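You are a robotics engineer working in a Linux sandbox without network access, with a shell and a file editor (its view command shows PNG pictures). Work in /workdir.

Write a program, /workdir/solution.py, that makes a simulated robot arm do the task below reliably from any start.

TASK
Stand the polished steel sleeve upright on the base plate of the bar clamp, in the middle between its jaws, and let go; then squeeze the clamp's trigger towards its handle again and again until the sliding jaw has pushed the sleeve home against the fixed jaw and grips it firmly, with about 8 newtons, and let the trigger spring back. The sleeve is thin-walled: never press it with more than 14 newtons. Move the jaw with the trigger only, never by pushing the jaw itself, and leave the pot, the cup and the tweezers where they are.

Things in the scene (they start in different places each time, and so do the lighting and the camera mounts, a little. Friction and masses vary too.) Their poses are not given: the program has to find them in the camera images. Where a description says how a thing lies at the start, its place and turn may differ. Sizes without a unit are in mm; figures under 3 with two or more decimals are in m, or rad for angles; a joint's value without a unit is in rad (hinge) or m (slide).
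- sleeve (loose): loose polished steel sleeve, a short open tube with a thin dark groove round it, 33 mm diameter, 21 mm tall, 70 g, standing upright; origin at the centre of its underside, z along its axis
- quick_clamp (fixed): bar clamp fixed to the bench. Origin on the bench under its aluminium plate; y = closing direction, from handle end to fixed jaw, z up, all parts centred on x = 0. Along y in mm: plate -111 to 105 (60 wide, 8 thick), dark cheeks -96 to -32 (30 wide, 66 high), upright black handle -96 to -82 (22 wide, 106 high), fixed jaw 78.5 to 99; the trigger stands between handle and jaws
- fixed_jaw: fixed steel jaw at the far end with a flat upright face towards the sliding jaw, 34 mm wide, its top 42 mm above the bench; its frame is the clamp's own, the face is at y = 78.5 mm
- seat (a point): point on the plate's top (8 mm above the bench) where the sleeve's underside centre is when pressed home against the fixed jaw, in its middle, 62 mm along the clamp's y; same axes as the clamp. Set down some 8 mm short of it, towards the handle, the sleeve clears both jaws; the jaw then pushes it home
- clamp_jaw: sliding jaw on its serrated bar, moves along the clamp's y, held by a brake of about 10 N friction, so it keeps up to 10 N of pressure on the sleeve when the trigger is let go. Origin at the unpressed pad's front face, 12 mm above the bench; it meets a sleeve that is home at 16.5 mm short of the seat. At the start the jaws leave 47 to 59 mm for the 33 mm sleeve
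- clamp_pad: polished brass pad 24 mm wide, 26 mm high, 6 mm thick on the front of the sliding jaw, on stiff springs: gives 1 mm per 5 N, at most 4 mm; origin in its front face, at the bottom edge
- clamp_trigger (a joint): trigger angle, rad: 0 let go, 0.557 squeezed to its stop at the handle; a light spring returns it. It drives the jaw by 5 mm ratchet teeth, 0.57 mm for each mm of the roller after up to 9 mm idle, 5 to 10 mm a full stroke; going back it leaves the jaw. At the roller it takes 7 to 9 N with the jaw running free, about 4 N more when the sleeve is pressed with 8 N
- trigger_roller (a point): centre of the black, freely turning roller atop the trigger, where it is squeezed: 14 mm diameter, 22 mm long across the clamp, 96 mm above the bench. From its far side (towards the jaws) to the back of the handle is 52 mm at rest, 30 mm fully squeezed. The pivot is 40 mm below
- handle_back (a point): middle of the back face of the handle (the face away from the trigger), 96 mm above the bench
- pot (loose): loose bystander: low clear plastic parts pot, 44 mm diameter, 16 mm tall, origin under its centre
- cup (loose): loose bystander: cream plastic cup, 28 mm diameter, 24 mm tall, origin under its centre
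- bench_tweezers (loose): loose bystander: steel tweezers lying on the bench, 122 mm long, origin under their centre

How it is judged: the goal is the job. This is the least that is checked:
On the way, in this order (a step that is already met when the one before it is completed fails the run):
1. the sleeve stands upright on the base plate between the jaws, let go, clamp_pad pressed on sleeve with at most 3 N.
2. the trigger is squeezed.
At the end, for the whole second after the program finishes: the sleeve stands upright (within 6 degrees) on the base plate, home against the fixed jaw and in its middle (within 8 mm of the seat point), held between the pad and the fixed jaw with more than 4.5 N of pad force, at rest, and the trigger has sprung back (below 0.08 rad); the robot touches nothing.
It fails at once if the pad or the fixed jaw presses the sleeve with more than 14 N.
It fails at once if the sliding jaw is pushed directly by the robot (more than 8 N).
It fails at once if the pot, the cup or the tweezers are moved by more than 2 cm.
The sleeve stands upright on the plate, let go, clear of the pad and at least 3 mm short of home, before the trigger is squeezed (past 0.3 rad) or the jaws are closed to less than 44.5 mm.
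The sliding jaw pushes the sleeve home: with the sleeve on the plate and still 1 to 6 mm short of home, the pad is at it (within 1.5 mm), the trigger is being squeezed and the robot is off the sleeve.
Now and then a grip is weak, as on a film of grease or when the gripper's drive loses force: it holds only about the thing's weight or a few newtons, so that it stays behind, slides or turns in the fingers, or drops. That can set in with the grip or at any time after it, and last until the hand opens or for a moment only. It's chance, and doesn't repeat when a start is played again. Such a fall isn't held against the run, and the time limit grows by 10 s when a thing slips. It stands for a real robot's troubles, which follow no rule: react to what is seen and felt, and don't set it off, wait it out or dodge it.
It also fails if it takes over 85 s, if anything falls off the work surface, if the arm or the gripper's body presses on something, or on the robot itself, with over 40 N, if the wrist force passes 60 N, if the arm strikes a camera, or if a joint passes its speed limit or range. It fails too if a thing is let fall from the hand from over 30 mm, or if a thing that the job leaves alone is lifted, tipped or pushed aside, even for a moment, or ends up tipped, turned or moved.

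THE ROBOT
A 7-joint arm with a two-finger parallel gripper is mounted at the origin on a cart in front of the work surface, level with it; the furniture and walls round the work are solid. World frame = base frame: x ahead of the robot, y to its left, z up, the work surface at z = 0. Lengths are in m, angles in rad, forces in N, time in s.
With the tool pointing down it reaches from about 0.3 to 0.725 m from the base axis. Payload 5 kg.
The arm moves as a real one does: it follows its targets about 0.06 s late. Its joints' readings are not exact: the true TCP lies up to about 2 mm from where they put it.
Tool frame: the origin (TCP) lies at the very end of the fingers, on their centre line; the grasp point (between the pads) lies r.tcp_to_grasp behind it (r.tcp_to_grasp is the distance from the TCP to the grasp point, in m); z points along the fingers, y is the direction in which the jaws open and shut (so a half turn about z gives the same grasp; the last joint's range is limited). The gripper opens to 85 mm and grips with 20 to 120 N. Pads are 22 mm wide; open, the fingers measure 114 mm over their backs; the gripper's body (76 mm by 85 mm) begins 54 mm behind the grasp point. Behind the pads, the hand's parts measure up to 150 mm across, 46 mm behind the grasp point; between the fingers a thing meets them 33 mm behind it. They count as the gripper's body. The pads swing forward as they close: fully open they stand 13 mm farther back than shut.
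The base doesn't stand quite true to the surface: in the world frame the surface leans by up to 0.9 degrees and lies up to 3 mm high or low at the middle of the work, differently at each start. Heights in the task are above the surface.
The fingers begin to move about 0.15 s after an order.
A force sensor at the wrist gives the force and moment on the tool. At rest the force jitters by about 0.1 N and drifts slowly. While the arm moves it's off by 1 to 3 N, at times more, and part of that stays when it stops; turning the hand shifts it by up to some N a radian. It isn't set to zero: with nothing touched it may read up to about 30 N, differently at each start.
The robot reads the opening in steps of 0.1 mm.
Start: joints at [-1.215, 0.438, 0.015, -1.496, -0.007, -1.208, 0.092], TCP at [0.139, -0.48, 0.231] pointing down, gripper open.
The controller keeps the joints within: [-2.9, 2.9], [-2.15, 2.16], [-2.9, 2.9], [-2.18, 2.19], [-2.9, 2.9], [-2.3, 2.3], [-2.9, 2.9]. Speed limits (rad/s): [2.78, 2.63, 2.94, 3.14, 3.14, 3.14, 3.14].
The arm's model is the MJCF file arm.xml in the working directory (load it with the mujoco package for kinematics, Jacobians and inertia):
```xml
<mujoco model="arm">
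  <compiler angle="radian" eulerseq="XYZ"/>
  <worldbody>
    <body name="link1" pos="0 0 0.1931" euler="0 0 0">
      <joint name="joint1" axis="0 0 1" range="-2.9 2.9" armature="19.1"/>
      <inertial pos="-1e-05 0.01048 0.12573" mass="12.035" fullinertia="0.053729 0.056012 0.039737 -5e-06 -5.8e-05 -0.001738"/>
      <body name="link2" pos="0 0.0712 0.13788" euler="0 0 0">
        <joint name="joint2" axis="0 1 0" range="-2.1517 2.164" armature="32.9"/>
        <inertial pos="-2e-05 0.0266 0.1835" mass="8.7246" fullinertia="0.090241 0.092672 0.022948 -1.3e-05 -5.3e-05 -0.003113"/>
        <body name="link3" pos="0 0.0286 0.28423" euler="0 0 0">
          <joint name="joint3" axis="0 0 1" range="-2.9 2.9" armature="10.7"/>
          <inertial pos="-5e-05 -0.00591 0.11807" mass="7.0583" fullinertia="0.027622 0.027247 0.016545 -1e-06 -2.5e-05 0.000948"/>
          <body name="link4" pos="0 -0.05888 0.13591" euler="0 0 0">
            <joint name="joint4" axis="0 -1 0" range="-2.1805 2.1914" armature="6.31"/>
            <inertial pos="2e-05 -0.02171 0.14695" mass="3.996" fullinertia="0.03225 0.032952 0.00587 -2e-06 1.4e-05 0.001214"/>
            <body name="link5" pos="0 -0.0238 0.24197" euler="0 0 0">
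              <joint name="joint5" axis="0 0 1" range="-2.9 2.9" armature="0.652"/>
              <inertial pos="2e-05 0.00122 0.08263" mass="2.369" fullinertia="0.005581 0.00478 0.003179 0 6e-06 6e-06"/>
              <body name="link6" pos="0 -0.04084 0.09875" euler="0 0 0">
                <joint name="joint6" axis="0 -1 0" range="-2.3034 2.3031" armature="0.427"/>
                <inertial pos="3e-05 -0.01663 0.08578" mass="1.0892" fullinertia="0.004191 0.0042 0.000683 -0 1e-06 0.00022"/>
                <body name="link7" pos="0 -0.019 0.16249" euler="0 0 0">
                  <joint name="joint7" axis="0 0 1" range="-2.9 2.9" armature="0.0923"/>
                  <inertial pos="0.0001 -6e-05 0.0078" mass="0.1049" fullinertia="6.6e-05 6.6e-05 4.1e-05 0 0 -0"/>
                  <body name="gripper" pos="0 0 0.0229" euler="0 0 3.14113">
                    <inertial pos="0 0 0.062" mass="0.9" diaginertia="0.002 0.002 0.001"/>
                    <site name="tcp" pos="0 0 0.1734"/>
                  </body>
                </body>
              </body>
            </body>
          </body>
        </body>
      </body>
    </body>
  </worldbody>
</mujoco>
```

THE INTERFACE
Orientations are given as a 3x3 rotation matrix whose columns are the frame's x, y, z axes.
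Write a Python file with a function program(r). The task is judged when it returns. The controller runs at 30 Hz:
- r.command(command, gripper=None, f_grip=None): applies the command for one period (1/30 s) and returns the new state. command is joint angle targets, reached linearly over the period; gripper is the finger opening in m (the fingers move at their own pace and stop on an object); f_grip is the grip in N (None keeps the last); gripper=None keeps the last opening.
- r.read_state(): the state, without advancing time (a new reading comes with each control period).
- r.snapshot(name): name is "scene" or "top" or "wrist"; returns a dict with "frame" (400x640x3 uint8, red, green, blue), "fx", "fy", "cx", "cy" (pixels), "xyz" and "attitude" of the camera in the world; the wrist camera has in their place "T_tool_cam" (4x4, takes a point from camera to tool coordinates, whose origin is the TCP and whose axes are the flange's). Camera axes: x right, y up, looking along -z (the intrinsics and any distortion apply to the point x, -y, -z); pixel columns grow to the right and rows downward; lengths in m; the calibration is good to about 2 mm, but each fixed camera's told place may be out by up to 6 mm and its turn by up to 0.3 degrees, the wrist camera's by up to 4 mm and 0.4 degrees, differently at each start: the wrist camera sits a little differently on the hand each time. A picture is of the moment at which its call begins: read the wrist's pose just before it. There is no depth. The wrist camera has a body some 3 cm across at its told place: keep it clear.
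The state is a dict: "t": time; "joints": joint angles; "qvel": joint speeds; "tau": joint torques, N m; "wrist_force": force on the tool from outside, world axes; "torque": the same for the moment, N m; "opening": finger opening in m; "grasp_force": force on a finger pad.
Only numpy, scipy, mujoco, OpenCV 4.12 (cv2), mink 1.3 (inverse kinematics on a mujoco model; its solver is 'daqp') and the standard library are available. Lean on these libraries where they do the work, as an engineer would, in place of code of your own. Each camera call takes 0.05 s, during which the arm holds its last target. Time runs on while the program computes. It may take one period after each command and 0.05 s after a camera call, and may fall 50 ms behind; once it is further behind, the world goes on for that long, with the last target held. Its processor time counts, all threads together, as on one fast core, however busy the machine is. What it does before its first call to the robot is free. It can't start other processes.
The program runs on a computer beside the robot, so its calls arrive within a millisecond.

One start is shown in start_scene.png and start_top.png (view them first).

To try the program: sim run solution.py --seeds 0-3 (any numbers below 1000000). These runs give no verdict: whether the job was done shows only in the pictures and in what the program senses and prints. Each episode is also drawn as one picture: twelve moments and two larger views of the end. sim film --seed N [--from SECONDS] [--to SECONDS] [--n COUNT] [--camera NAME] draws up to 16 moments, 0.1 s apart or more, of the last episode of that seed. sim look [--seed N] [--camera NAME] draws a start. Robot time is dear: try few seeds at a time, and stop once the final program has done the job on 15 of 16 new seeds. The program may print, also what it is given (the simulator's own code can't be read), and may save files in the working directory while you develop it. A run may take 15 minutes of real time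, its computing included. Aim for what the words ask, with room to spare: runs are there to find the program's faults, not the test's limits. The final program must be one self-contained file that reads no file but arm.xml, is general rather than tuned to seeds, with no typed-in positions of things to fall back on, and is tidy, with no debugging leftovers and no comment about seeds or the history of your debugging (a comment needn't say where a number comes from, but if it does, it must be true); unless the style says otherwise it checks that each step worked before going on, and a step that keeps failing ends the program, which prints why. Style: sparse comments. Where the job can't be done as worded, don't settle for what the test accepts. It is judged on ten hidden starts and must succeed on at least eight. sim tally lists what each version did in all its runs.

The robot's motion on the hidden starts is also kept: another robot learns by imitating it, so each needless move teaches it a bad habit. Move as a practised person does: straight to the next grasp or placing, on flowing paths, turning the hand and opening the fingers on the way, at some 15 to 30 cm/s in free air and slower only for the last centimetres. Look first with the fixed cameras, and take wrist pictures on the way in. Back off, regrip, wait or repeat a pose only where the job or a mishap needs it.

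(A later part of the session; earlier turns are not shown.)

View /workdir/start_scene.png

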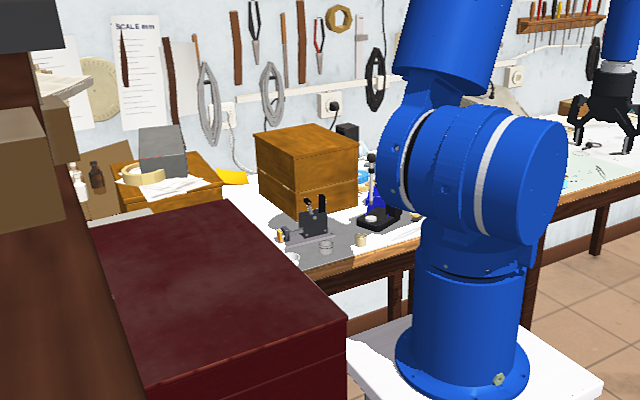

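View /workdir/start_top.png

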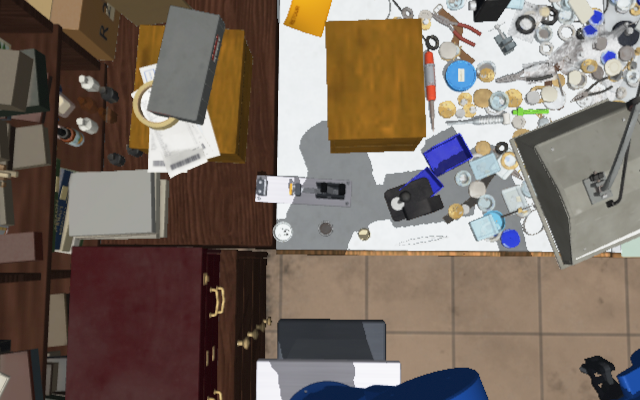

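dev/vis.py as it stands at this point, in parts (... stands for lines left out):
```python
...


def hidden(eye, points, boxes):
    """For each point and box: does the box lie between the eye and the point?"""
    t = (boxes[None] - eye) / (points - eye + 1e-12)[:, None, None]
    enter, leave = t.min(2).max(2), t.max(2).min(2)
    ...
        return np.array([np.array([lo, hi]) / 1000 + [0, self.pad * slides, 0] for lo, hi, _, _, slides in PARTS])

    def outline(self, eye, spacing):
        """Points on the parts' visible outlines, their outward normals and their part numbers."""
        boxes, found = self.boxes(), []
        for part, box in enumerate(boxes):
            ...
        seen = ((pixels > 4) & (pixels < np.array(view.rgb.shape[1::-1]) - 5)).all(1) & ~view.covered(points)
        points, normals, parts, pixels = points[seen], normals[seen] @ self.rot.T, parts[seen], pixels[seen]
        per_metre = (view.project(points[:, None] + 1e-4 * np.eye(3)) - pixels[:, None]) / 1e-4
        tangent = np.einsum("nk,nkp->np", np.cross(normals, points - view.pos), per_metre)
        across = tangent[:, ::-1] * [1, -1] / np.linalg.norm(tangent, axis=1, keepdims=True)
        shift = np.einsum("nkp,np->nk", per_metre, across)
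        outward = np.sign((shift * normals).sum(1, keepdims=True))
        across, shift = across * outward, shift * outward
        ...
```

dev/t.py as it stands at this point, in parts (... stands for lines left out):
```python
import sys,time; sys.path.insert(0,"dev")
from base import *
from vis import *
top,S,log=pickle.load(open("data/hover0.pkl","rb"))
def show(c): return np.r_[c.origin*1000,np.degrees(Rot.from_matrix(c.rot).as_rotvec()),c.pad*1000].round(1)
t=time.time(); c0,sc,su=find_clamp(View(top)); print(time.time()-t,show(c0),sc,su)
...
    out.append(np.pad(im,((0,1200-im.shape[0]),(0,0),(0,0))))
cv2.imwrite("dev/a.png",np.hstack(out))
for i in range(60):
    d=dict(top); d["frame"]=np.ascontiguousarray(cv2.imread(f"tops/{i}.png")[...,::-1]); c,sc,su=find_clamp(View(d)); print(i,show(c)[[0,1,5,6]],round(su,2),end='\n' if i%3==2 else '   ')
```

```bash
cd /workdir; cat > solution.py <<'E'
"""Stand the sleeve between the bar clamp's jaws and pump the trigger until it is gripped."""
import copy

import cv2
import mujoco
import numpy as np
from scipy.interpolate import BSpline
from scipy.ndimage import gaussian_filter1d
from scipy.spatial.transform import Rotation

cv2.setNumThreads(1)

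DT = 1 / 30
UP = np.array([0.0, 0.0, 1.0])

SLEEVE_R, SLEEVE_H, BORE_R, BORE_DEPTH = 0.0165, 0.021, 0.0135, 0.019
PLATE_TOP, JAW_FACE, HANDLE_BACK = 0.008, 0.0785, -0.096
CLUTTER_HEIGHT = 0.2

DARK, LIGHT, BRASS = range(3)
# Clamp parts in mm: low corner, high corner, edge radius, look, slides with the pad.
PARTS = [
    ((-30, -111, 0), (30, 105, 8), 0, LIGHT, False),  # plate
    ((-15, -96, 8), (-11, -32, 66), 1, DARK, False),  # cheeks
    ((11, -96, 8), (15, -32, 66), 1, DARK, False),
    ((-11, -96, 40), (11, -82, 106), 3, DARK, False),  # handle
    ((-11, -58, 89), (11, -44, 103), 6.9, DARK, False),  # roller
    ((-17, 78.5, 8), (17, 99, 41.8), 0, DARK, False),  # fixed jaw
    ((-13, -24, 10), (13, -12.5, 40), 1.5, DARK, True),  # sliding jaw
    ((-12, -6, 37.6), (12, 0, 38), 0, BRASS, True),  # top of the pad
    ((-17, 83, 41.8), (17, 99, 42), 0, DARK, False),  # top of the fixed jaw
]

GRASP_HEIGHT, CARRY_HEIGHT, LOOK_HEIGHT, TRIGGER_HEIGHT, OVER_TRIGGER = 0.006, 0.064, 0.11, 0.08, 0.125
OPEN_FOR_SLEEVE, OPEN_FOR_TRIGGER = 0.052, 0.083
GRIP = 30
FAST, SLOW, ACCELERATION = 0.28, 0.06, 0.7


class Failure(Exception):
    pass


def rot_z(angle):
    c, s = np.cos(angle), np.sin(angle)
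    return np.array([[c, -s, 0], [s, c, 0], [0, 0, 1.0]])


def pointing_down(yaw):
    return rot_z(yaw) @ np.diag([1.0, -1.0, -1.0])


def hand_boxes(opening, holding=False):
    """Wrist, fingers, links and the held sleeve as boxes in the tool frame."""
    inner = opening / 2
    boxes = [((-0.038, -0.043, -0.17), (0.038, 0.043, -0.105))]
    for half_x, outer, back, front in ((0.012, inner + 0.012, -0.040, 0.0), (0.015, inner + 0.022, -0.055, -0.030),
                                       (0.020, 0.060 + 0.35 * inner, -0.110, -0.052)):
        boxes += [((-half_x, inner, back), (half_x, outer, front)), ((-half_x, -outer, back), (half_x, -inner, front))]
    if holding:
        boxes.append(((-0.02, -0.018, -0.017), (0.02, 0.018, 0.009)))
    return np.array(boxes)


def hidden(eye, points, boxes):
    """For each point and box: does the box lie between the eye and the point?"""
    inverse = 1 / (points - eye + 1e-12).T[:, :, None]
    low, high = inverse * (boxes[:, 0] - eye).T[:, None], inverse * (boxes[:, 1] - eye).T[:, None]
    enter, leave = np.minimum(low, high).max(0), np.maximum(low, high).min(0)
    return (enter < leave) & (enter < 0.995) & (leave > 0)


def sample(image, pixels):
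    return cv2.remap(image, pixels.astype(np.float32), None, cv2.INTER_LINEAR, borderMode=cv2.BORDER_REPLICATE)


class View:
    """A picture with its camera. Colours are kept as logarithms, so shadows cancel in differences."""

    def __init__(self, shot, tcp=None, attitude=None, hand=None):
        self.log = cv2.LUT(shot["frame"], np.log(np.arange(256, dtype=np.float32) + 20))
        self.focal, self.centre = np.array([shot["fx"], -shot["fy"]]), np.array([shot["cx"], shot["cy"]])
        self.tcp, self.attitude, self.hand = tcp, attitude, hand
        if tcp is None:
            self.pos, self.rot = np.array(shot["xyz"]), np.array(shot["attitude"])
        else:
            mount = np.array(shot["T_tool_cam"])
            self.pos, self.rot = tcp + attitude @ mount[:3, 3], attitude @ mount[:3, :3]

    def project(self, points):
        local = ((points - self.pos).reshape(-1, 3) @ self.rot).reshape(np.shape(points))
        return self.centre + self.focal * local[..., :2] / -local[..., 2:]

    def shows(self, points):
        pixels = self.project(points)
        inside = ((pixels > 4) & (pixels < np.array(self.log.shape[1::-1]) - 5)).all(1)
        if self.hand is None:
            return inside
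        eye, points = (self.pos - self.tcp) @ self.attitude, (points - self.tcp) @ self.attitude
        return inside & ~hidden(eye, points, self.hand).any(1)


class Chart:
    """A picture redrawn on a level square grid in the world."""

    def __init__(self, view, centre, half, cell):
        span = np.arange(-half, half, cell)
        self.cell = cell
        self.points = np.stack(np.meshgrid(span, span, [0.0], indexing="ij"), -1)[:, :, 0] + centre
        self.log = sample(view.log, view.project(self.points))
        self.grey = (self.log[..., 0] + self.log[..., 1] + self.log[..., 2]) / 3

    def tints(self, blur):
        """Redness and yellowness against the bench."""
        tint = cv2.GaussianBlur(self.log[..., :2] - self.log[..., 1:], None, blur / self.cell)
        few, grey = tint[::3, ::3], self.grey[::3, ::3]
        plain = (np.abs(few).max(2) < 0.08) & (grey > np.percentile(grey, 95) - 0.8)
        tint -= np.median(few[plain], 0) if plain.any() else 0
        return tint[..., 0], tint[..., 1]

    def discs(self, mask, area):
        """Centres of the roundish patches of about that area, each with its misfit."""
        mask = cv2.morphologyEx(mask.astype(np.uint8), cv2.MORPH_OPEN, self.round_kernel(0.003))
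        found = []
        for contour in cv2.findContours(mask, cv2.RETR_LIST, cv2.CHAIN_APPROX_NONE)[0]:
            m = cv2.moments(contour)
            ratio = (m["m00"] + len(contour) / 2) * self.cell ** 2 / area
            if m["m00"] and 0.55 < ratio < 1.5:
                roundness = m["m00"] ** 2 / (2 * np.pi * (m["mu20"] + m["mu02"]))
                if roundness > 0.8:
                    centre = self.points[0, 0] + self.cell * np.array([m["m01"], m["m10"], 0]) / m["m00"]
                    found.append((centre, abs(np.log(ratio)) + 5 * (1 - roundness)))
        return found

    def round_kernel(self, radius):
        return cv2.getStructuringElement(cv2.MORPH_ELLIPSE, (2 * int(radius / self.cell) + 1,) * 2)


class Clamp:
    """Pose of the clamp, and the place of the pad's face along its y axis."""

    def __init__(self, origin, yaw, pad=JAW_FACE - 0.053):
        self.origin, self.rot, self.pad = np.array(origin, float), rot_z(yaw), pad

    @property
    def yaw(self):
        return np.arctan2(self.rot[1, 0], self.rot[0, 0])

    def to_world(self, points):
        return np.asarray(points) @ self.rot.T + self.origin

    def to_local(self, points):
        return (np.asarray(points) - self.origin) @ self.rot

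    def between_jaws(self):
        return self.to_world([0, (self.pad + JAW_FACE) / 2, PLATE_TOP])

    def boxes(self):
        return np.array([np.array([lo, hi]) / 1000 + [0, self.pad * slides, 0] for lo, hi, _, _, slides in PARTS])

    def tops(self):
        return self.to_world([(x, y, hi[2]) for lo, hi in self.boxes()[:-1] for x in (lo[0], hi[0])
                              for y in np.linspace(lo[1], hi[1], 2 + int((hi[1] - lo[1]) / 0.015))])

    def outline(self, eye):
        """Points on the parts' visible outlines, their outward normals and their part numbers."""
        boxes, edges = self.boxes(), []
        for part, box in enumerate(boxes):
            radius = PARTS[part][2] / 1000
            core = box + [[radius], [-radius]]
            facing = [eye < core[0], eye > core[1]]
            for along, a, b in ((0, 1, 2), (1, 2, 0), (2, 0, 1))[:1 if radius > 0.005 else 3]:
                length = box[1, along] - box[0, along] - 2 * min(radius + 0.001, 0.004)
                count = int(length / (0.002 if along == 0 else 0.005))
                for i, j in ((0, 0), (0, 1), (1, 0), (1, 1)):
                    if count < 1 or facing[i][a] == facing[j][b]:
                        continue
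                    edge = np.zeros((count, 7))
                    normal = np.array([core[j, b] - eye[b], eye[a] - core[i, a]])
                    normal *= np.sign(normal @ [i - 0.5, j - 0.5]) / np.hypot(*normal)
                    edge[:, along] = (box[0, along] + box[1, along] + length * (np.arange(1 - count, count, 2) / count)) / 2
                    edge[:, [a, b, 3 + a, 3 + b, 6]] = *([core[i, a], core[j, b]] + radius * normal), *normal, part
                    edges.append(edge)
        edges = np.vstack(edges)
        parts = edges[:, 6].astype(int)
        seen = ~(hidden(eye, edges[:, :3], boxes) & (parts[:, None] != np.arange(len(boxes)))).any(1)
        return edges[seen, :3], edges[seen, 3:6], parts[seen]

    def edge_profiles(self, view, reach):
        """Edge strength across each outline point, by half pixels, and its shift per unknown (see move)."""
        local, normals, parts = self.outline(self.to_local(view.pos))
        points = self.to_world(local)
        pixels = view.project(points)
        keep = np.unique((pixels / 1.5).astype(int) @ [1, 4096], return_index=True)[1]
        keep = keep[view.shows(points[keep])]
        if len(keep) < 30:
            return None
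        points, normals, parts, pixels = points[keep], normals[keep] @ self.rot.T, parts[keep], pixels[keep]
        per_metre = (view.project(points[:, None] + 1e-4 * np.eye(3)) - pixels[:, None]) / 1e-4
        tangent = np.einsum("nk,nkp->np", np.cross(normals, points - view.pos), per_metre)
        across = tangent[:, ::-1] * [1, -1] / np.linalg.norm(tangent, axis=1, keepdims=True)
        shift = np.einsum("nkp,np->nk", per_metre, across)
        outward = np.sign((shift * normals).sum(1, keepdims=True))
        across, shift = across * outward, shift * outward
        look, slides = np.array([part[3:] for part in PARTS])[parts].T
        jacobian = np.c_[shift, np.cross(points - self.origin, shift), slides * (shift @ self.rot[:, 1])]
        steps = np.arange(-2 * reach - 2, 2 * reach + 3) / 2
        colour = sample(view.log, pixels[:, None] + steps[:, None] * across[:, None])
        signal = (colour @ (np.float32([[1, 1, 1], [-1, -1, -1], [-3, -3, 6]])[look, :, None] / 3))[..., 0]
        return np.maximum(signal[:, 4:] - signal[:, :-4], 0), jacobian, slides.astype(bool)

    def move(self, delta):
        self.origin = self.origin + delta[:3]
        self.rot = Rotation.from_rotvec(delta[3:6]).as_matrix() @ self.rot
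        self.pad += delta[6]

    def fitted(self, view, spread, z_spread, yaw_spread, pad_spread):
        """A copy fitted to the picture's edges, and the share of its outline that found an edge."""
        fit = copy.copy(self)
        reach = int(1.5 * max(spread, pad_spread) * view.focal[0] / (view.pos[2] - 0.05)) + 4
        profiles = fit.edge_profiles(view, reach)
        if profiles is None:
            return fit, 0.0
        strength, jacobian, slides = profiles
        votes = gaussian_filter1d(np.minimum(strength, 0.3), 2, axis=1)

        def best(deltas, rows):
            column = np.clip(2 * (deltas @ jacobian[rows].T + reach) + 0.5, 0, 4 * reach).astype(int)
            return deltas[votes.take(column + np.flatnonzero(rows) * votes.shape[1]).sum(1).argmax()]

        ray = view.pos - fit.to_world([0, -0.05, 0.05])
        side, ahead = spread * np.r_[fit.rot[:, 0], np.zeros(4)], spread * np.r_[fit.rot[:, 1], np.zeros(4)]
        nearer = 2 * z_spread * np.r_[ray / ray[2], np.zeros(4)]
        turn = yaw_spread * np.r_[-0.04 * fit.rot[:, 0], 0, 0, 1, 0]
        u, v = np.mgrid[-1:1:17j, -1:1:17j].reshape(2, -1, 1)
        delta = np.zeros(7)
        for first, second in ((side, ahead), (side / 3, turn), (ahead / 3, nearer)):
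            delta = best(delta + u * first + v * second, ~slides)
        if slides.sum() > 5:
            delta = best(delta + np.outer(np.linspace(-pad_spread, pad_spread, 41), np.eye(7)[6]), slides)
        fit.move(delta)

        profiles = fit.edge_profiles(view, 6)
        if profiles is None:
            return fit, 0.0
        strength, jacobian, _ = profiles
        prior = np.diag(np.array([spread, spread, z_spread, z_spread, z_spread, yaw_spread, pad_spread]) ** -2)
        offsets, rows, step = np.arange(-12, 13) / 2, np.arange(len(strength)), np.zeros(7)
        for width in (3, 2, 1.5, 1, 1, 0.8):
            expected = jacobian @ step
            peak = (strength * np.exp(-0.125 * ((offsets - expected[:, None]) / width) ** 2)).argmax(1)
            near = np.clip(peak[:, None] + np.arange(-2, 3), 0, len(offsets) - 1)
            mass = strength[rows[:, None], near] ** 2 + 1e-9
            found = (mass * offsets[near]).sum(1) / mass.sum(1)
            weight = np.clip(strength[rows, peak] / 0.2 - 0.2, 0, 1) / (1 + ((found - expected) / width) ** 2) ** 2
            weighted = jacobian.T * weight
            step = np.linalg.solve(weighted @ jacobian + prior, weighted @ found - prior @ delta)
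        fit.move(step)
        return fit, float(np.mean(weight > 0.25))


def clamp_templates(cell):
    span = np.arange(-0.116, 0.117, cell)
    grid = np.stack(np.meshgrid(span, span, indexing="ij"), -1)
    plate, left, right, _, _, fixed, sliding = Clamp(np.zeros(3), 0).boxes()[:7, :, :2]
    boxes = np.array([plate, [left[0], right[1]], fixed, sliding])
    for yaw in np.radians(np.arange(-180, 180, 7.5)):
        local = (grid @ rot_z(yaw)[:2, :2])[:, :, None]
        inside = ((local > boxes[:, 0]) & (local < boxes[:, 1])).all(3)
        window, dark = inside[..., 0] / inside[..., 0].sum(), inside[..., 1:].any(2)
        pattern = window * ((window * dark).sum() - dark)
        yield yaw, window, pattern / np.sqrt((pattern ** 2).sum() * inside[..., 0].sum())


TEMPLATES = list(clamp_templates(0.004))


def find_clamp(top):
    chart = Chart(top, [0.5, 0, 0.05], 0.3, 0.004)
    matches, fits = [], []
    for yaw, window, pattern in TEMPLATES:
        variance = cv2.filter2D(chart.grey ** 2, -1, window) - cv2.filter2D(chart.grey, -1, window) ** 2
        score = cv2.filter2D(chart.grey, -1, pattern) / np.sqrt(variance + 0.01)
        matches.append((score.max(), yaw, chart.points.reshape(-1, 3)[score.argmax()] * [1, 1, 0]))
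    for _, yaw, origin in sorted(matches, key=lambda match: -match[0])[:10]:
        rough, _ = Clamp(origin, yaw).fitted(top, 0.009, 1e-4, 0.08, 0.007)
        fits.append(rough.fitted(top, 0.003, 1e-4, 0.02, 0.005))
        if fits[-1][1] > 0.45:
            break
    clamp, support = max(fits, key=lambda fit: fit[1])
    if support < 0.33:
        raise Failure("the clamp is not to be seen in the top picture")
    return clamp


def find_sleeves(view, guess, radius, cell=0.0007):
    """Underside centres of upright sleeves near the guess and at its height, likeliest first."""
    middle = (SLEEVE_H - BORE_DEPTH / 2) * UP
    chart = Chart(view, guess + middle, radius + SLEEVE_R, cell)
    red, yellow = chart.tints(0.0012)
    # The brownish floor shows through the rim as a lens, centred half way down the bore.
    ray = guess + middle - view.pos
    slant = min(BORE_DEPTH * np.hypot(*ray[:2]) / -ray[2] / (2 * BORE_R), 0.8)
    lens = 2 * BORE_R ** 2 * (np.arccos(slant) - slant * np.sqrt(1 - slant ** 2))
    floor = (red + yellow > 0.04) & (red > 0.018) & (red < 0.13) & (yellow < 0.1) & (yellow < 1.5 * red + 0.01)
    ranked = sorted(chart.discs(floor, lens), key=lambda d: d[1] + np.linalg.norm(d[0] - guess - middle) / radius)
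    return [centre - middle for centre, _ in ranked]


def survey(top, clamp):
    """The sleeve, and points on top of everything round it that the hand must keep clear of."""
    chart = Chart(top, clamp.origin + 0.015 * UP, 0.32, 0.002)
    red, yellow = chart.tints(0.0012)
    local = clamp.to_local(chart.points)
    on_clamp = (np.abs(local[..., 0]) < 0.038) & (np.abs(local[..., 1]) < 0.125)
    plain = (np.hypot(red, yellow) < 0.05) & (chart.grey > np.percentile(chart.grey, 90) - 0.85)
    _, labels, stats, _ = cv2.connectedComponentsWithStats((plain & ~on_clamp).astype(np.uint8))
    free = (labels == 1 + stats[1:, cv2.CC_STAT_AREA].argmax()).astype(np.uint8)
    bench = cv2.fillConvexPoly(np.zeros_like(free), cv2.convexHull(cv2.findNonZero(free)), 1)
    bulky = cv2.morphologyEx(bench & ~plain & ~on_clamp, cv2.MORPH_OPEN, chart.round_kernel(0.018))
    openness = cv2.blur((plain | (bench == 0) | on_clamp).astype(np.float32), (41, 41))
    loose = (bench > 0) & ~on_clamp & (openness > 0.7) & (cv2.dilate(bulky, chart.round_kernel(0.02)) == 0)

    def lies_loose(point):
        return loose[tuple(np.clip((point - chart.points[0, 0])[:2] / chart.cell, 0, len(loose) - 1).astype(int))]

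    sleeves = [point for point in find_sleeves(top, clamp.origin, 0.28, 0.0015) if lies_loose(point)]
    if not sleeves:
        raise Failure("the sleeve is not to be seen in the top picture")

    angles = np.linspace(0, 2 * np.pi, 16, endpoint=False)
    ring = np.c_[np.cos(angles), np.sin(angles), 0 * angles]
    outlines = cv2.findContours(bulky, cv2.RETR_LIST, cv2.CHAIN_APPROX_NONE)[0]
    tops = [chart.points[c[::4, 0, 1], c[::4, 0, 0]] * [1, 1, 0] + CLUTTER_HEIGHT * UP for c in outlines]
    tops += [cup + 0.015 * ring + 0.009 * UP for cup, _ in chart.discs(yellow > 0.075, np.pi * 0.015 ** 2) if lies_loose(cup)]
    # The clear pot shows only as a faint ring.
    slope = np.clip(np.dstack(np.gradient(chart.grey)), -0.03, 0.03)
    rim = sum(np.roll(cv2.dilate(np.abs(slope @ d[:2].astype(np.float32)), np.ones((2, 2))),
                      -np.rint(0.022 / chart.cell * d[:2]).astype(int), (0, 1)) for d in ring)
    rim *= loose & (np.linalg.norm(chart.points - sleeves[0], axis=2) > 0.04) & (cv2.blur(plain * 1.0, (13, 13)) > 0.9)
    tops.append(chart.points.reshape(-1, 3)[rim.argmax()] + 0.023 * ring)
    return sleeves[0], np.vstack(tops)


def clearance(poses, boxes, tops):
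    """For each pose (x, y, z, yaw): the least gap between the hand and columns standing under the tops."""
    body_and_camera = [((-0.038, -0.043, -0.17), (0.038, 0.043, -0.072)), ((0.03, -0.02, -0.17), (0.086, 0.02, -0.122))]
    boxes, poses = np.vstack([boxes, body_and_camera]), np.atleast_2d(poses)
    dx, dy, dz = (tops[None] - poses[:, None, :3]).transpose(2, 0, 1)
    c, s = np.cos(poses[:, 3:]), np.sin(poses[:, 3:])
    x, y = c * dx + s * dy, s * dx - c * dy
    return np.sqrt(np.min([((x - x.clip(lo[0], hi[0])) ** 2 + (y - y.clip(lo[1], hi[1])) ** 2
                            + np.maximum(-dz - hi[2], 0) ** 2).min(1) for lo, hi in boxes], 0))


def curve(controls, count=200):
    """Points of the quadratic spline that rounds the corners of the control polygon."""
    degree = min(2, len(controls) - 1)
    knots = np.r_[[0] * degree, np.linspace(0, 1, len(controls) - degree + 1), [1] * degree]
    return BSpline(knots, np.array(controls), degree)(np.linspace(0, 1, count))


def pose(point, yaw):
    return np.r_[point, yaw]


class Arm:
    """Moves the hand, pointing down, through poses (x, y, z, yaw)."""
    METRIC = np.array([1, 1, 1, 0.13])

    def __init__(self, r, model):
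        self.r, self.model, self.data = r, model, mujoco.MjData(model)
        self.state = r.read_state()
        self.joints = np.array(self.state["joints"])
        point, attitude = self.forward(self.joints)
        self.pose, self.speed = pose(point, np.arctan2(attitude[1, 0], attitude[0, 0])), 0.0

    def forward(self, joints):
        self.data.qpos[:] = joints
        mujoco.mj_kinematics(self.model, self.data)
        return self.data.site("tcp").xpos.copy(), self.data.site("tcp").xmat.reshape(3, 3).copy()

    def tcp(self):
        return self.forward(self.state["joints"])[0]

    def step(self, target=None, opening=None, grip=None):
        if target is not None:
            jacobian = np.zeros((6, 7))
            for _ in range(3):
                point, attitude = self.forward(self.joints)
                error = np.r_[target[:3] - point, Rotation.from_matrix(pointing_down(target[3]) @ attitude.T).as_rotvec()]
                mujoco.mj_comPos(self.model, self.data)
                mujoco.mj_jacSite(self.model, self.data, jacobian[:3], jacobian[3:], self.model.site("tcp").id)
                jacobian[:, 2] = 0
                self.joints = self.joints + np.linalg.lstsq(jacobian, error, rcond=1e-3)[0]
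            if (np.abs(self.joints) > np.abs(self.model.jnt_range).min(1) - 0.01).any():
                raise Failure(f"the pose {target.round(3)} is out of reach")
            self.pose = np.array(target)
        self.state = self.r.command(self.joints, opening, grip)

    def follow(self, controls, opening=None, end_speed=0.0, top_speed=FAST, stop=None):
        """Glides from the present pose past the controls to the last one. Brakes early if stop() holds."""
        path = curve([self.pose, *controls])
        moves = np.diff(path, axis=0) * self.METRIC
        lengths = np.linalg.norm(moves, axis=1) + 1e-9
        along = np.r_[0, np.cumsum(lengths)]
        bend = np.linalg.norm(np.diff(moves / lengths[:, None], axis=0), axis=1) / lengths[1:]
        squared = np.r_[self.speed ** 2, np.minimum(top_speed ** 2, 1.5 * ACCELERATION / (bend + 1e-9)), end_speed ** 2]
        gain = 2 * ACCELERATION * along
        squared = np.minimum.accumulate(squared - gain) + gain
        speed = np.sqrt(np.maximum(np.minimum.accumulate((squared + gain)[::-1])[::-1] - gain, 0))
        times = np.r_[0, np.cumsum(2 * lengths / (speed[1:] + speed[:-1] + 1e-9))]
        for t in np.linspace(0, times[-1], max(round(times[-1] / DT), 1) + 1)[1:]:
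            before = self.pose
            self.step(np.array([np.interp(t, times, column) for column in path.T]), opening)
            if stop and stop():
                self.brake(self.pose - before)
                return False
        self.speed = end_speed
        return True

    def brake(self, stride):
        count = int(np.linalg.norm(stride * self.METRIC) / DT ** 2 / (3 * ACCELERATION))
        for share in np.linspace(1, 0, count + 2)[1:-1]:
            self.step(self.pose + share * stride)
        self.speed = 0.0

    def set_fingers(self, opening, grip=None):
        """Returns once the fingers have come to rest."""
        seen = []
        while len(seen) < 8 or (np.ptp(seen[-3:]) > 0.00025 and len(seen) < 45):
            self.step(opening=opening, grip=grip)
            seen.append(self.state["opening"])

    def look(self, holding=False):
        state = self.r.read_state()
        return View(self.r.snapshot("wrist"), *self.forward(state["joints"]), hand_boxes(state["opening"], holding))


class Job:
    def __init__(self, r, model):
        self.arm = Arm(r, model)
        top = View(r.snapshot("top"))
        self.clamp = find_clamp(top)
        self.sleeve, self.clutter = survey(top, self.clamp)
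        self.place_yaw = (self.clamp.yaw + 1.0) % np.pi - 1.0 - np.pi / 2

    def obstacles(self, near, radius):
        tops = np.vstack([self.clamp.tops(), self.clutter])
        return tops[np.linalg.norm((tops - near)[:, :2], axis=1) < radius]

    def grasp_yaw(self):
        yaws = self.place_yaw + np.radians(np.arange(-60, 230, 10))
        yaws = yaws[np.abs(yaws - np.arctan2(self.sleeve[1], self.sleeve[0])) < 2.7]
        poses = [pose(self.sleeve + GRASP_HEIGHT * UP, yaw) for yaw in yaws]
        tops = self.obstacles(self.sleeve, 0.2)
        gaps = clearance(poses, hand_boxes(OPEN_FOR_SLEEVE), tops[tops[:, 2] > self.sleeve[2] + 0.002])
        print("gaps", (gaps * 1000).round().astype(int))
        return yaws[np.argmax(np.minimum(gaps, 0.018) - 0.003 * np.abs(yaws - self.place_yaw))]

    def refit_clamp(self, view, spread, pad_spread):
        clamp, support = self.clamp.fitted(view, spread, 0.004, 0.015, pad_spread)
        print("clamp", (clamp.origin * 1000).round(1), np.degrees(Rotation.from_matrix(clamp.rot).as_rotvec()).round(1), round(clamp.pad * 1000, 1), round(support, 2))
        if support > 0.3:
            self.clamp = clamp
        return support > 0.3

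    def run(self):
        arm = self.arm
        yaw = self.grasp_yaw()
        over = pose(self.sleeve + LOOK_HEIGHT * UP, yaw)
        high = pose([*self.sleeve[:2], arm.pose[2]], yaw)
        middle = (arm.pose + high) / 2
        middle[:2] *= 0.45 / np.hypot(*middle[:2])
        arm.follow([middle, high + 0.25 * (middle - high), high, over], OPEN_FOR_SLEEVE, SLOW)
        view = arm.look()
        self.refit_clamp(view, 0.014, 0.003)
        found = find_sleeves(view, pose(self.sleeve[:2], self.clamp.origin[2]), 0.03)
        print("sleeve", self.sleeve, found)
        self.sleeve = found[0]
        grasp = pose(self.sleeve * [1, 1, 0.5] + GRASP_HEIGHT * UP, yaw)
        arm.follow([arm.pose - [0, 0, 0.01, 0], grasp + [0, 0, 0.05, 0], grasp], top_speed=0.15)
        arm.set_fingers(0.0, GRIP)
        print("grip", arm.state["opening"], arm.state["grasp_force"])
        target = pose(self.clamp.between_jaws()[:2], CARRY_HEIGHT)
        arm.follow([grasp + [0, 0, 0.06, 0], pose(target + .015*UP, self.place_yaw), pose(target, self.place_yaw)], end_speed=0.04)
        view = arm.look(True)
        self.refit_clamp(view, 0.005, 0.003)
        held = view.tcp + (self.sleeve[2] - grasp[2]) * UP
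        found = find_sleeves(view, held, 0.012)
        print("held", held, found)
        offset = found[0] - view.tcp
        down = pose(self.clamp.between_jaws() - offset, self.place_yaw)
        arm.follow([down + [0, 0, 0.04, 0], down + [0, 0, 0.004, 0]], end_speed=0.012, top_speed=0.12)
        for _ in range(3): arm.step(arm.pose - [0, 0, 0.0003, 0])
        f0 = arm.state["wrist_force"][2]
        for _ in range(40):
            arm.step(arm.pose - [0, 0, 0.0003, 0])
            print("touch", round((arm.pose[2] - down[2]) * 1000, 2), (arm.state["wrist_force"][2] - f0).round(2))
            if arm.state["wrist_force"][2] - f0 > 3: break
        arm.speed = 0
        arm.set_fingers(OPEN_FOR_SLEEVE)
        yaw = self.place_yaw + np.pi / 2
        over = pose(self.clamp.to_world([0, HANDLE_BACK + 0.015, OVER_TRIGGER]), yaw)
        up = pose([*arm.pose[:2], over[2] + 0.015], self.place_yaw)
        arm.follow([arm.pose + [0, 0, 0.04, 0], up, over + [0, 0, 0.015, 0], over], OPEN_FOR_TRIGGER, 0.04)
        view = arm.look()
        self.refit_clamp(view, 0.007, 0.003)
        print("placed", [self.clamp.to_local(p) for p in find_sleeves(view, self.clamp.between_jaws(), 0.015)])
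        at = pose(self.clamp.to_world([0, HANDLE_BACK + 0.015, TRIGGER_HEIGHT]), yaw)
        arm.follow([at + [0, 0, 0.03, 0], at], top_speed=0.1)
        for _ in range(10): arm.step()
        f0 = arm.state["wrist_force"]
        for k in range(4):
            hit = False
            for o in np.arange(OPEN_FOR_TRIGGER, 0.029, -0.0005):
                arm.step(opening=o, grip=20)
                if (arm.state["wrist_force"] - f0) @ self.clamp.rot[:, 1] > 12.5: break
            for _ in range(10): arm.step()
            arm.set_fingers(OPEN_FOR_TRIGGER)
            view = arm.look()
            self.clamp.pad += 0.005
            self.refit_clamp(view, 0.003, 0.008)
            print("sl", [self.clamp.to_local(p) for p in find_sleeves(view, self.clamp.between_jaws(), 0.015)])
            if self.clamp.pad > 0.045: break
        arm.follow([arm.pose + [0, 0, 0.05, 0]])


MODEL = mujoco.MjModel.from_xml_path("arm.xml")


def program(r):
    try:
        Job(r, MODEL).run()
    except Failure as failure:
        print("Stopped:", failure)
E
cat > dev/t.py <<'E'
import sys,time,pickle; sys.path.insert(0,".")
from solution import *
np.set_printoptions(precision=4,suppress=True,linewidth=200)
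top,S,log=pickle.load(open("data/hover0.pkl","rb"))
out=[]
class J(Job):
    def __init__(s): pass
for i in range(60):
    d=dict(top); d["frame"]=np.ascontiguousarray(cv2.imread(f"tops/{i}.png")[...,::-1]); t=time.time(); v=View(d); c=find_clamp(v); t1=time.time()
    try: s,cl=survey(v,c)
    except Failure as e: print(i,e); continue
    j=J(); j.clamp,j.sleeve,j.clutter=c,s,cl; j.place_yaw=(c.yaw+1)%np.pi-1-np.pi/2
    print(i,round(t1-t,2),round(time.time()-t1,2),(c.to_local(s)[:2]*1000).round(),end=" "); y=j.grasp_yaw()
    k=1.4; im=cv2.resize(d["frame"][...,::-1],None,fx=k,fy=k)
    for p in np.vstack([cl,c.tops()]): cv2.circle(im,tuple((v.project(p*[1,1,0]+[0,0,.015])*k).round().astype(int).tolist()),1,(0,0,255),-1)
    u=lambda p:tuple((v.project(p)*k).round().astype(int).tolist())
    cv2.line(im,u(s),u(s+.066*rot_z(y)[:,0]),(0,200,0),2)
    out.append(im[180:380,310:620])
while len(out)%6: out.append(out[0]*0)
cv2.imwrite("dev/a.png",np.vstack([np.hstack(out[i:i+6]) for i in range(0,len(out),6)]))
c0=find_clamp(View(top))
for s in S:
    t=time.time(); v=View(s,s["p"],s["R"],hand_boxes(s["opening"])); c,su=c0.fitted(v,.014,.004,.015,.003); t1=time.time(); f=find_sleeves(v,np.array([.485,.02,c.origin[2]]),.03); print(round(t1-t,3),round(time.time()-t1,3),c.origin,su,f)
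E
OMP_NUM_THREADS=1 python dev/t.py
```

View /workdir/dev/a.png

```text
0 1.25 0.32 [-76. -39.] gaps [ 3  0  0  0  0  0  0  0  4  8 13 16 20 24 19 13 10  9  3  0  0  0  0  0  0  0  4  8]
1 0.81 0.17 [-119.   34.] gaps [17 22 29 36 40 42 44 42 38 33 26 20 15 14 15 15 14 14 17 22 29 36 40 42 44 42]
2 0.75 0.18 [-86. -70.] gaps [ 6  4  2  1  2  1  2  5  7 12 14 11 11 12 12 11 13 16  6  4  2  1  2  1  2  5  7]
3 0.67 0.17 [-82. -54.] gaps [ 1  0  0  0  0  0  0  0  6 13 18 21 22 23 25 20 17  7  1  0  0  0  0  0  0  0  6]
4 0.67 0.14 [-76. -22.] gaps [ 0  0  0  0  0  0  7  8 10 13 16 22 25 25 20 15  9  4  0  0  0  0  0  0  7  8 10]
5 0.61 0.14 [ -83. -180.] gaps [27 29 30 28 28 35 42 32 20 11 12 13 11 16 27 37 38 30 27 29 30 28 28 35 42 43 37 37]
6 0.62 0.15 [-107.    3.] gaps [27 28 29 28 28 30 29 31 34 28 23 21 21 22 21 20 21 23 27 28 29 28 28 30 29 31 34]
7 0.67 0.21 [  68. -144.] gaps [ 2  3  1  6 15 16 17 17 16 17  8  2  2  3  2  5 11  2  2  3  1  6 15 16 17 17 16 18]
8 0.87 0.25 [-85. -78.] gaps [18 11  0  0  0  1  0  0  2  6 12 13 13 13 13 13 17 19 18 11  0  0  0  1  0  0  2  6]
9 1.24 0.17 [-81.  22.] gaps [15 15 14 12 13 13 12  9  7  6  7  7  6  7 10 16 22 15 15 15 14 12 13 13 12  9  7  6]
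10 1.23 0.14 [-124.    5.] gaps [25 25 27 31 36 43 43 43 42 35 28 24 23 24 24 23 23 26 25 25 27 31 36 43 43 43 42 35]
11 0.57 0.15 [-91. -54.] gaps [10  6  5  5  7  5  6  8 12 22 22 17 12 10 10 11 10  9 10  6  5  5  7  5  6  8 12]
12 0.96 0.22 [-102.  -31.] gaps [15 18 16 17 18 16 16 25 30 28 24 18 14 13 13 13 13 13 15 18 16 17 18 16 16 25 30]
13 0.92 0.26 [-108.    1.] gaps [17 23 29 28 31 30 31 27 21 14 10  7  7  8  8  6  8 11 17 23 29 28 31 30 31 27]
14 0.7 0.19 [  51. -175.] gaps [17 15 19 29 31 21 18 19 18 18 18 20 28 32 29 18 15 17 17 15 19 29 31 34 29 23 22 22 22]
15 0.75 0.2 [-135.   69.] gaps [15 18 21 27 33 39 43 48 43 38 33 26 21 17 16 16 17 17 15 18 21 27 33 39 43 48]
16 the sleeve is not to be seen in the top picture
17 1.0 0.22 [-102.  -52.] gaps [12 18 17 15 15 17 15 15 17 20 14  8  5  6  7  6  6  7 12 18 17 15 15 17 15 15 17 20]
18 1.13 0.14 [-76.   0.] gaps [ 4  0  0  0  1  8  8  6  8  9 12 17 22 27 26 20 17 10  4  0  0  0  1  8  8  6  8  9]
19 0.7 0.16 [-87. -42.] gaps [12  6  2  2  2  3  1  2  8 18 19 18 16 17 18 17 17 18 12  6  2  2  2  3  1  2  8 18]
20 0.99 0.3 [-113.   89.] gaps [26 32 31 29 29 31 29 29 27 22 18 15 16 17 16 16 17 20 26 32 31 29 29 31 29 29 27 22]
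21 0.79 0.37 [  55. -148.] gaps [ 0  0  3 12 10 14 20 22 20 18 19 20 18 14 10  6  0  0  0  0  3 12 10 14 20 22 20 18]
22 0.63 0.16 [-95.  19.] gaps [25 23 22 23 22 21 23 27 29 31 31 31 30 32 32 31 29 23 25 23 22 23 22 21 23 27 29]
23 0.68 0.23 [-108. -153.] gaps [40 44 42 43 49 44 37 32 26 27 27 26 30 32 32 30 32 34 33 34 42 43 49 44 37 37 39 38]
24 0.67 0.18 [-101.  -35.] gaps [21 17 15 15 17 14 14 21 30 26 24 23 23 24 23 22 25 26 21 17 15 15 17 14 14 21 30]
25 0.72 0.19 [-85. -23.] gaps [11  7  2  0  1  0  1 12 16 18 22 18 13 10 10 11 11 10 11  7  2  0  1  0  1 12 16 18]
26 the sleeve is not to be seen in the top picture
27 0.72 0.15 [ -58. -146.] gaps [12 14 14 15 20  9  0  0  0  0  0  0  3 10 12 12 13 14 12 14 14 15 20 13 13 11  0  0]
28 the sleeve is not to be seen in the top picture
29 the sleeve is not to be seen in the top picture
30 0.72 0.19 [-131.    7.] gaps [ 3  8 13 19 25 29 34 30 25 20 14  8  5  1  1  2  1  2  3  8 13 19 25 29 34 30]
31 0.65 0.14 [-95. -39.] gaps [14 10  8  8 11  8  8 14 26 23 23 23 24 25 25 28 28 20 14 10  8  8 11  8  8 14 26]
32 the sleeve is not to be seen in the top picture
33 the sleeve is not to be seen in the top picture
34 0.77 0.16 [-88. -50.] gaps [21 14  8  4  2  2  4  1  1  3 13 20 22 22 22 25 25 25 21 14  8  4  2  2  4  1  1  3 13]
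35 the sleeve is not to be seen in the top picture
36 0.68 0.29 [ -86. -140.] gaps [ 5  4 10 11 16  8  0  0  0  0  0  0  0 11 11  5  5  6  5  4 10 11 16 23 24 14 12 14 13]
37 0.96 0.28 [-114.   32.] gaps [25 31 37 37 36 39 41 39 35 28 24 21 19 20 21 19 19 22 25 31 37 37 36 39 41 39]
38 0.94 0.21 [-123. -118.] gaps [22 24 24 22 24 32 37 27 14  6  8  7  8 14 21 30 33 24 22 24 24 22 24 32 37 40 40 39 43]
39 0.83 0.29 [ -13. -158.] gaps [ 3  4  4  4  9  9  0  0  0  0  0  0  0  0  0  0  0  0  3  4  4  4  9 18 18 18 12  9  8]
40 0.91 0.11 [-95.  19.] gaps [25 22 21 22 22 21 23 26 28 31 31 31 35 34 33 35 28 23 25 22 21 22 22 21 23 26 28]
41 0.6 0.12 [-139.   65.] gaps [27 33 39 44 49 49 44 38 32 26 23 19 19 20 20 19 20 22 27 33 39 44 49 49 44 38 32]
42 0.61 0.14 [101. -48.] gaps [26 24 16 15 15 17 15 15 17 15 16 16 14 21 33 46 39 34 30 24 16 15 15 17 15 15 17 21]
43 0.98 0.19 [-112.  -83.] gaps [28 34 27 25 26 28 26 26 21 17 14 14 15 14 13 14 17 22 28 34 27 25 26 28 26 26 21 17]
44 0.86 0.19 [ -81. -182.] gaps [ 7  7  9  8  6 10 21 21 13  0  0  0  0  0  5 14 21 15  7  7  9  8  6 10 21 21 26 32 37]
45 0.67 0.16 [ -85. -146.] gaps [ 4  3  3 12 12 18  4  0  0  0  0  0  0  1 13  7  3  3  4  3  3 12 12 18 24 19 14 17 17]
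46 0.6 0.17 [-102.  -46.] gaps [17 23 22 18 16 16 18 16 16 17 18 13 11 11 12 12 11 13 17 23 22 18 16 16 18 16 16 17 18]
47 the sleeve is not to be seen in the top picture
48 0.78 0.18 [  63. -150.] gaps [ 3  2  2 13 19 18 24 24 21 21 19 18 17 19 18 15  7  1  3  2  2 13 19 18 24 23 21 21]
49 1.42 0.21 [ 293. -263.] gaps [0 0 0 0 0 1 5 8 5 1 0 0 0 0 0 0 0 0 0 0 0 0 0 0 0 0 0 0 0]
50 0.8 0.14 [-99.  63.] gaps [ 8 11 17 21 21 22 21 21 23 21 15 10  5  5  4  5  4  4  8 11 17 21 21 22 21 21 23]
51 0.65 0.15 [-79. -13.] gaps [ 6  0  0  0  0  0  9  9 11 12 16 19 17 18 22 23 18 13  6  0  0  0  0  0  9  9 11 12]
52 0.75 0.16 [-123.   21.] gaps [45 43 45 45 43 45 49 50 47 41 36 33 34 35 34 34 36 40 45 43 45 45 43 45 49 52]
53 0.79 0.19 [  63. -211.] gaps [23 21 20 25 34 35 20  8  4  6  4  7 17 32 35 26 21 21 23 21 20 25 34 35 40 37 34 34 36]
54 0.82 0.34 [105. -58.] gaps [14 11 13 13 11 15 19 21 14  3  0  0  0  0  6 17 17 16 14 11 13 13 11 15 19 21 24]
55 0.94 0.21 [-87. -13.] gaps [13  7  3  5  5  3 11 17 19 20 24 25 25 25 27 30 25 21 13  7  3  5  5  3 11 17 19 20]
56 0.75 0.16 [-122.   27.] gaps [38 43 42 44 43 42 43 48 48 42 37 33 31 33 33 32 32 34 38 43 42 44 43 42 43 48 48]
57 the sleeve is not to be seen in the top picture
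58 0.75 0.29 [-117.  -75.] gaps [15 21 27 30 32 30 30 29 23 17 12  8  8  8  8  7  8 10 15 21 27 30 32 30 30 29 23]
59 0.96 0.24 [-117.  -23.] gaps [12 13 12 12 14 18 25 31 32 26 21 17 15 16 17 16 13 12 12 13 12 12 14 18 25 31 32 26 21]
0.032 0.007 [0.5633 0.0551 0.0031] 0.46863468634686345 [array([0.4845, 0.0226, 0.0031])]
0.029 0.007 [0.563  0.0554 0.0029] 0.46255506607929514 [array([0.4841, 0.0227, 0.0029])]
0.03 0.008 [0.5624 0.0557 0.0017] 0.4502923976608187 [array([0.4834, 0.0233, 0.0017])]
0.034 0.009 [0.5622 0.0551 0.0032] 0.5568627450980392 [array([0.4844, 0.0229, 0.0032])]
0.049 0.008 [0.5618 0.0551 0.0032] 0.5102040816326531 [array([0.484 , 0.0229, 0.0032])]
0.04 0.008 [0.5588 0.0542 0.0023] 0.43582089552238806 [array([0.4804, 0.0214, 0.0023])]
```

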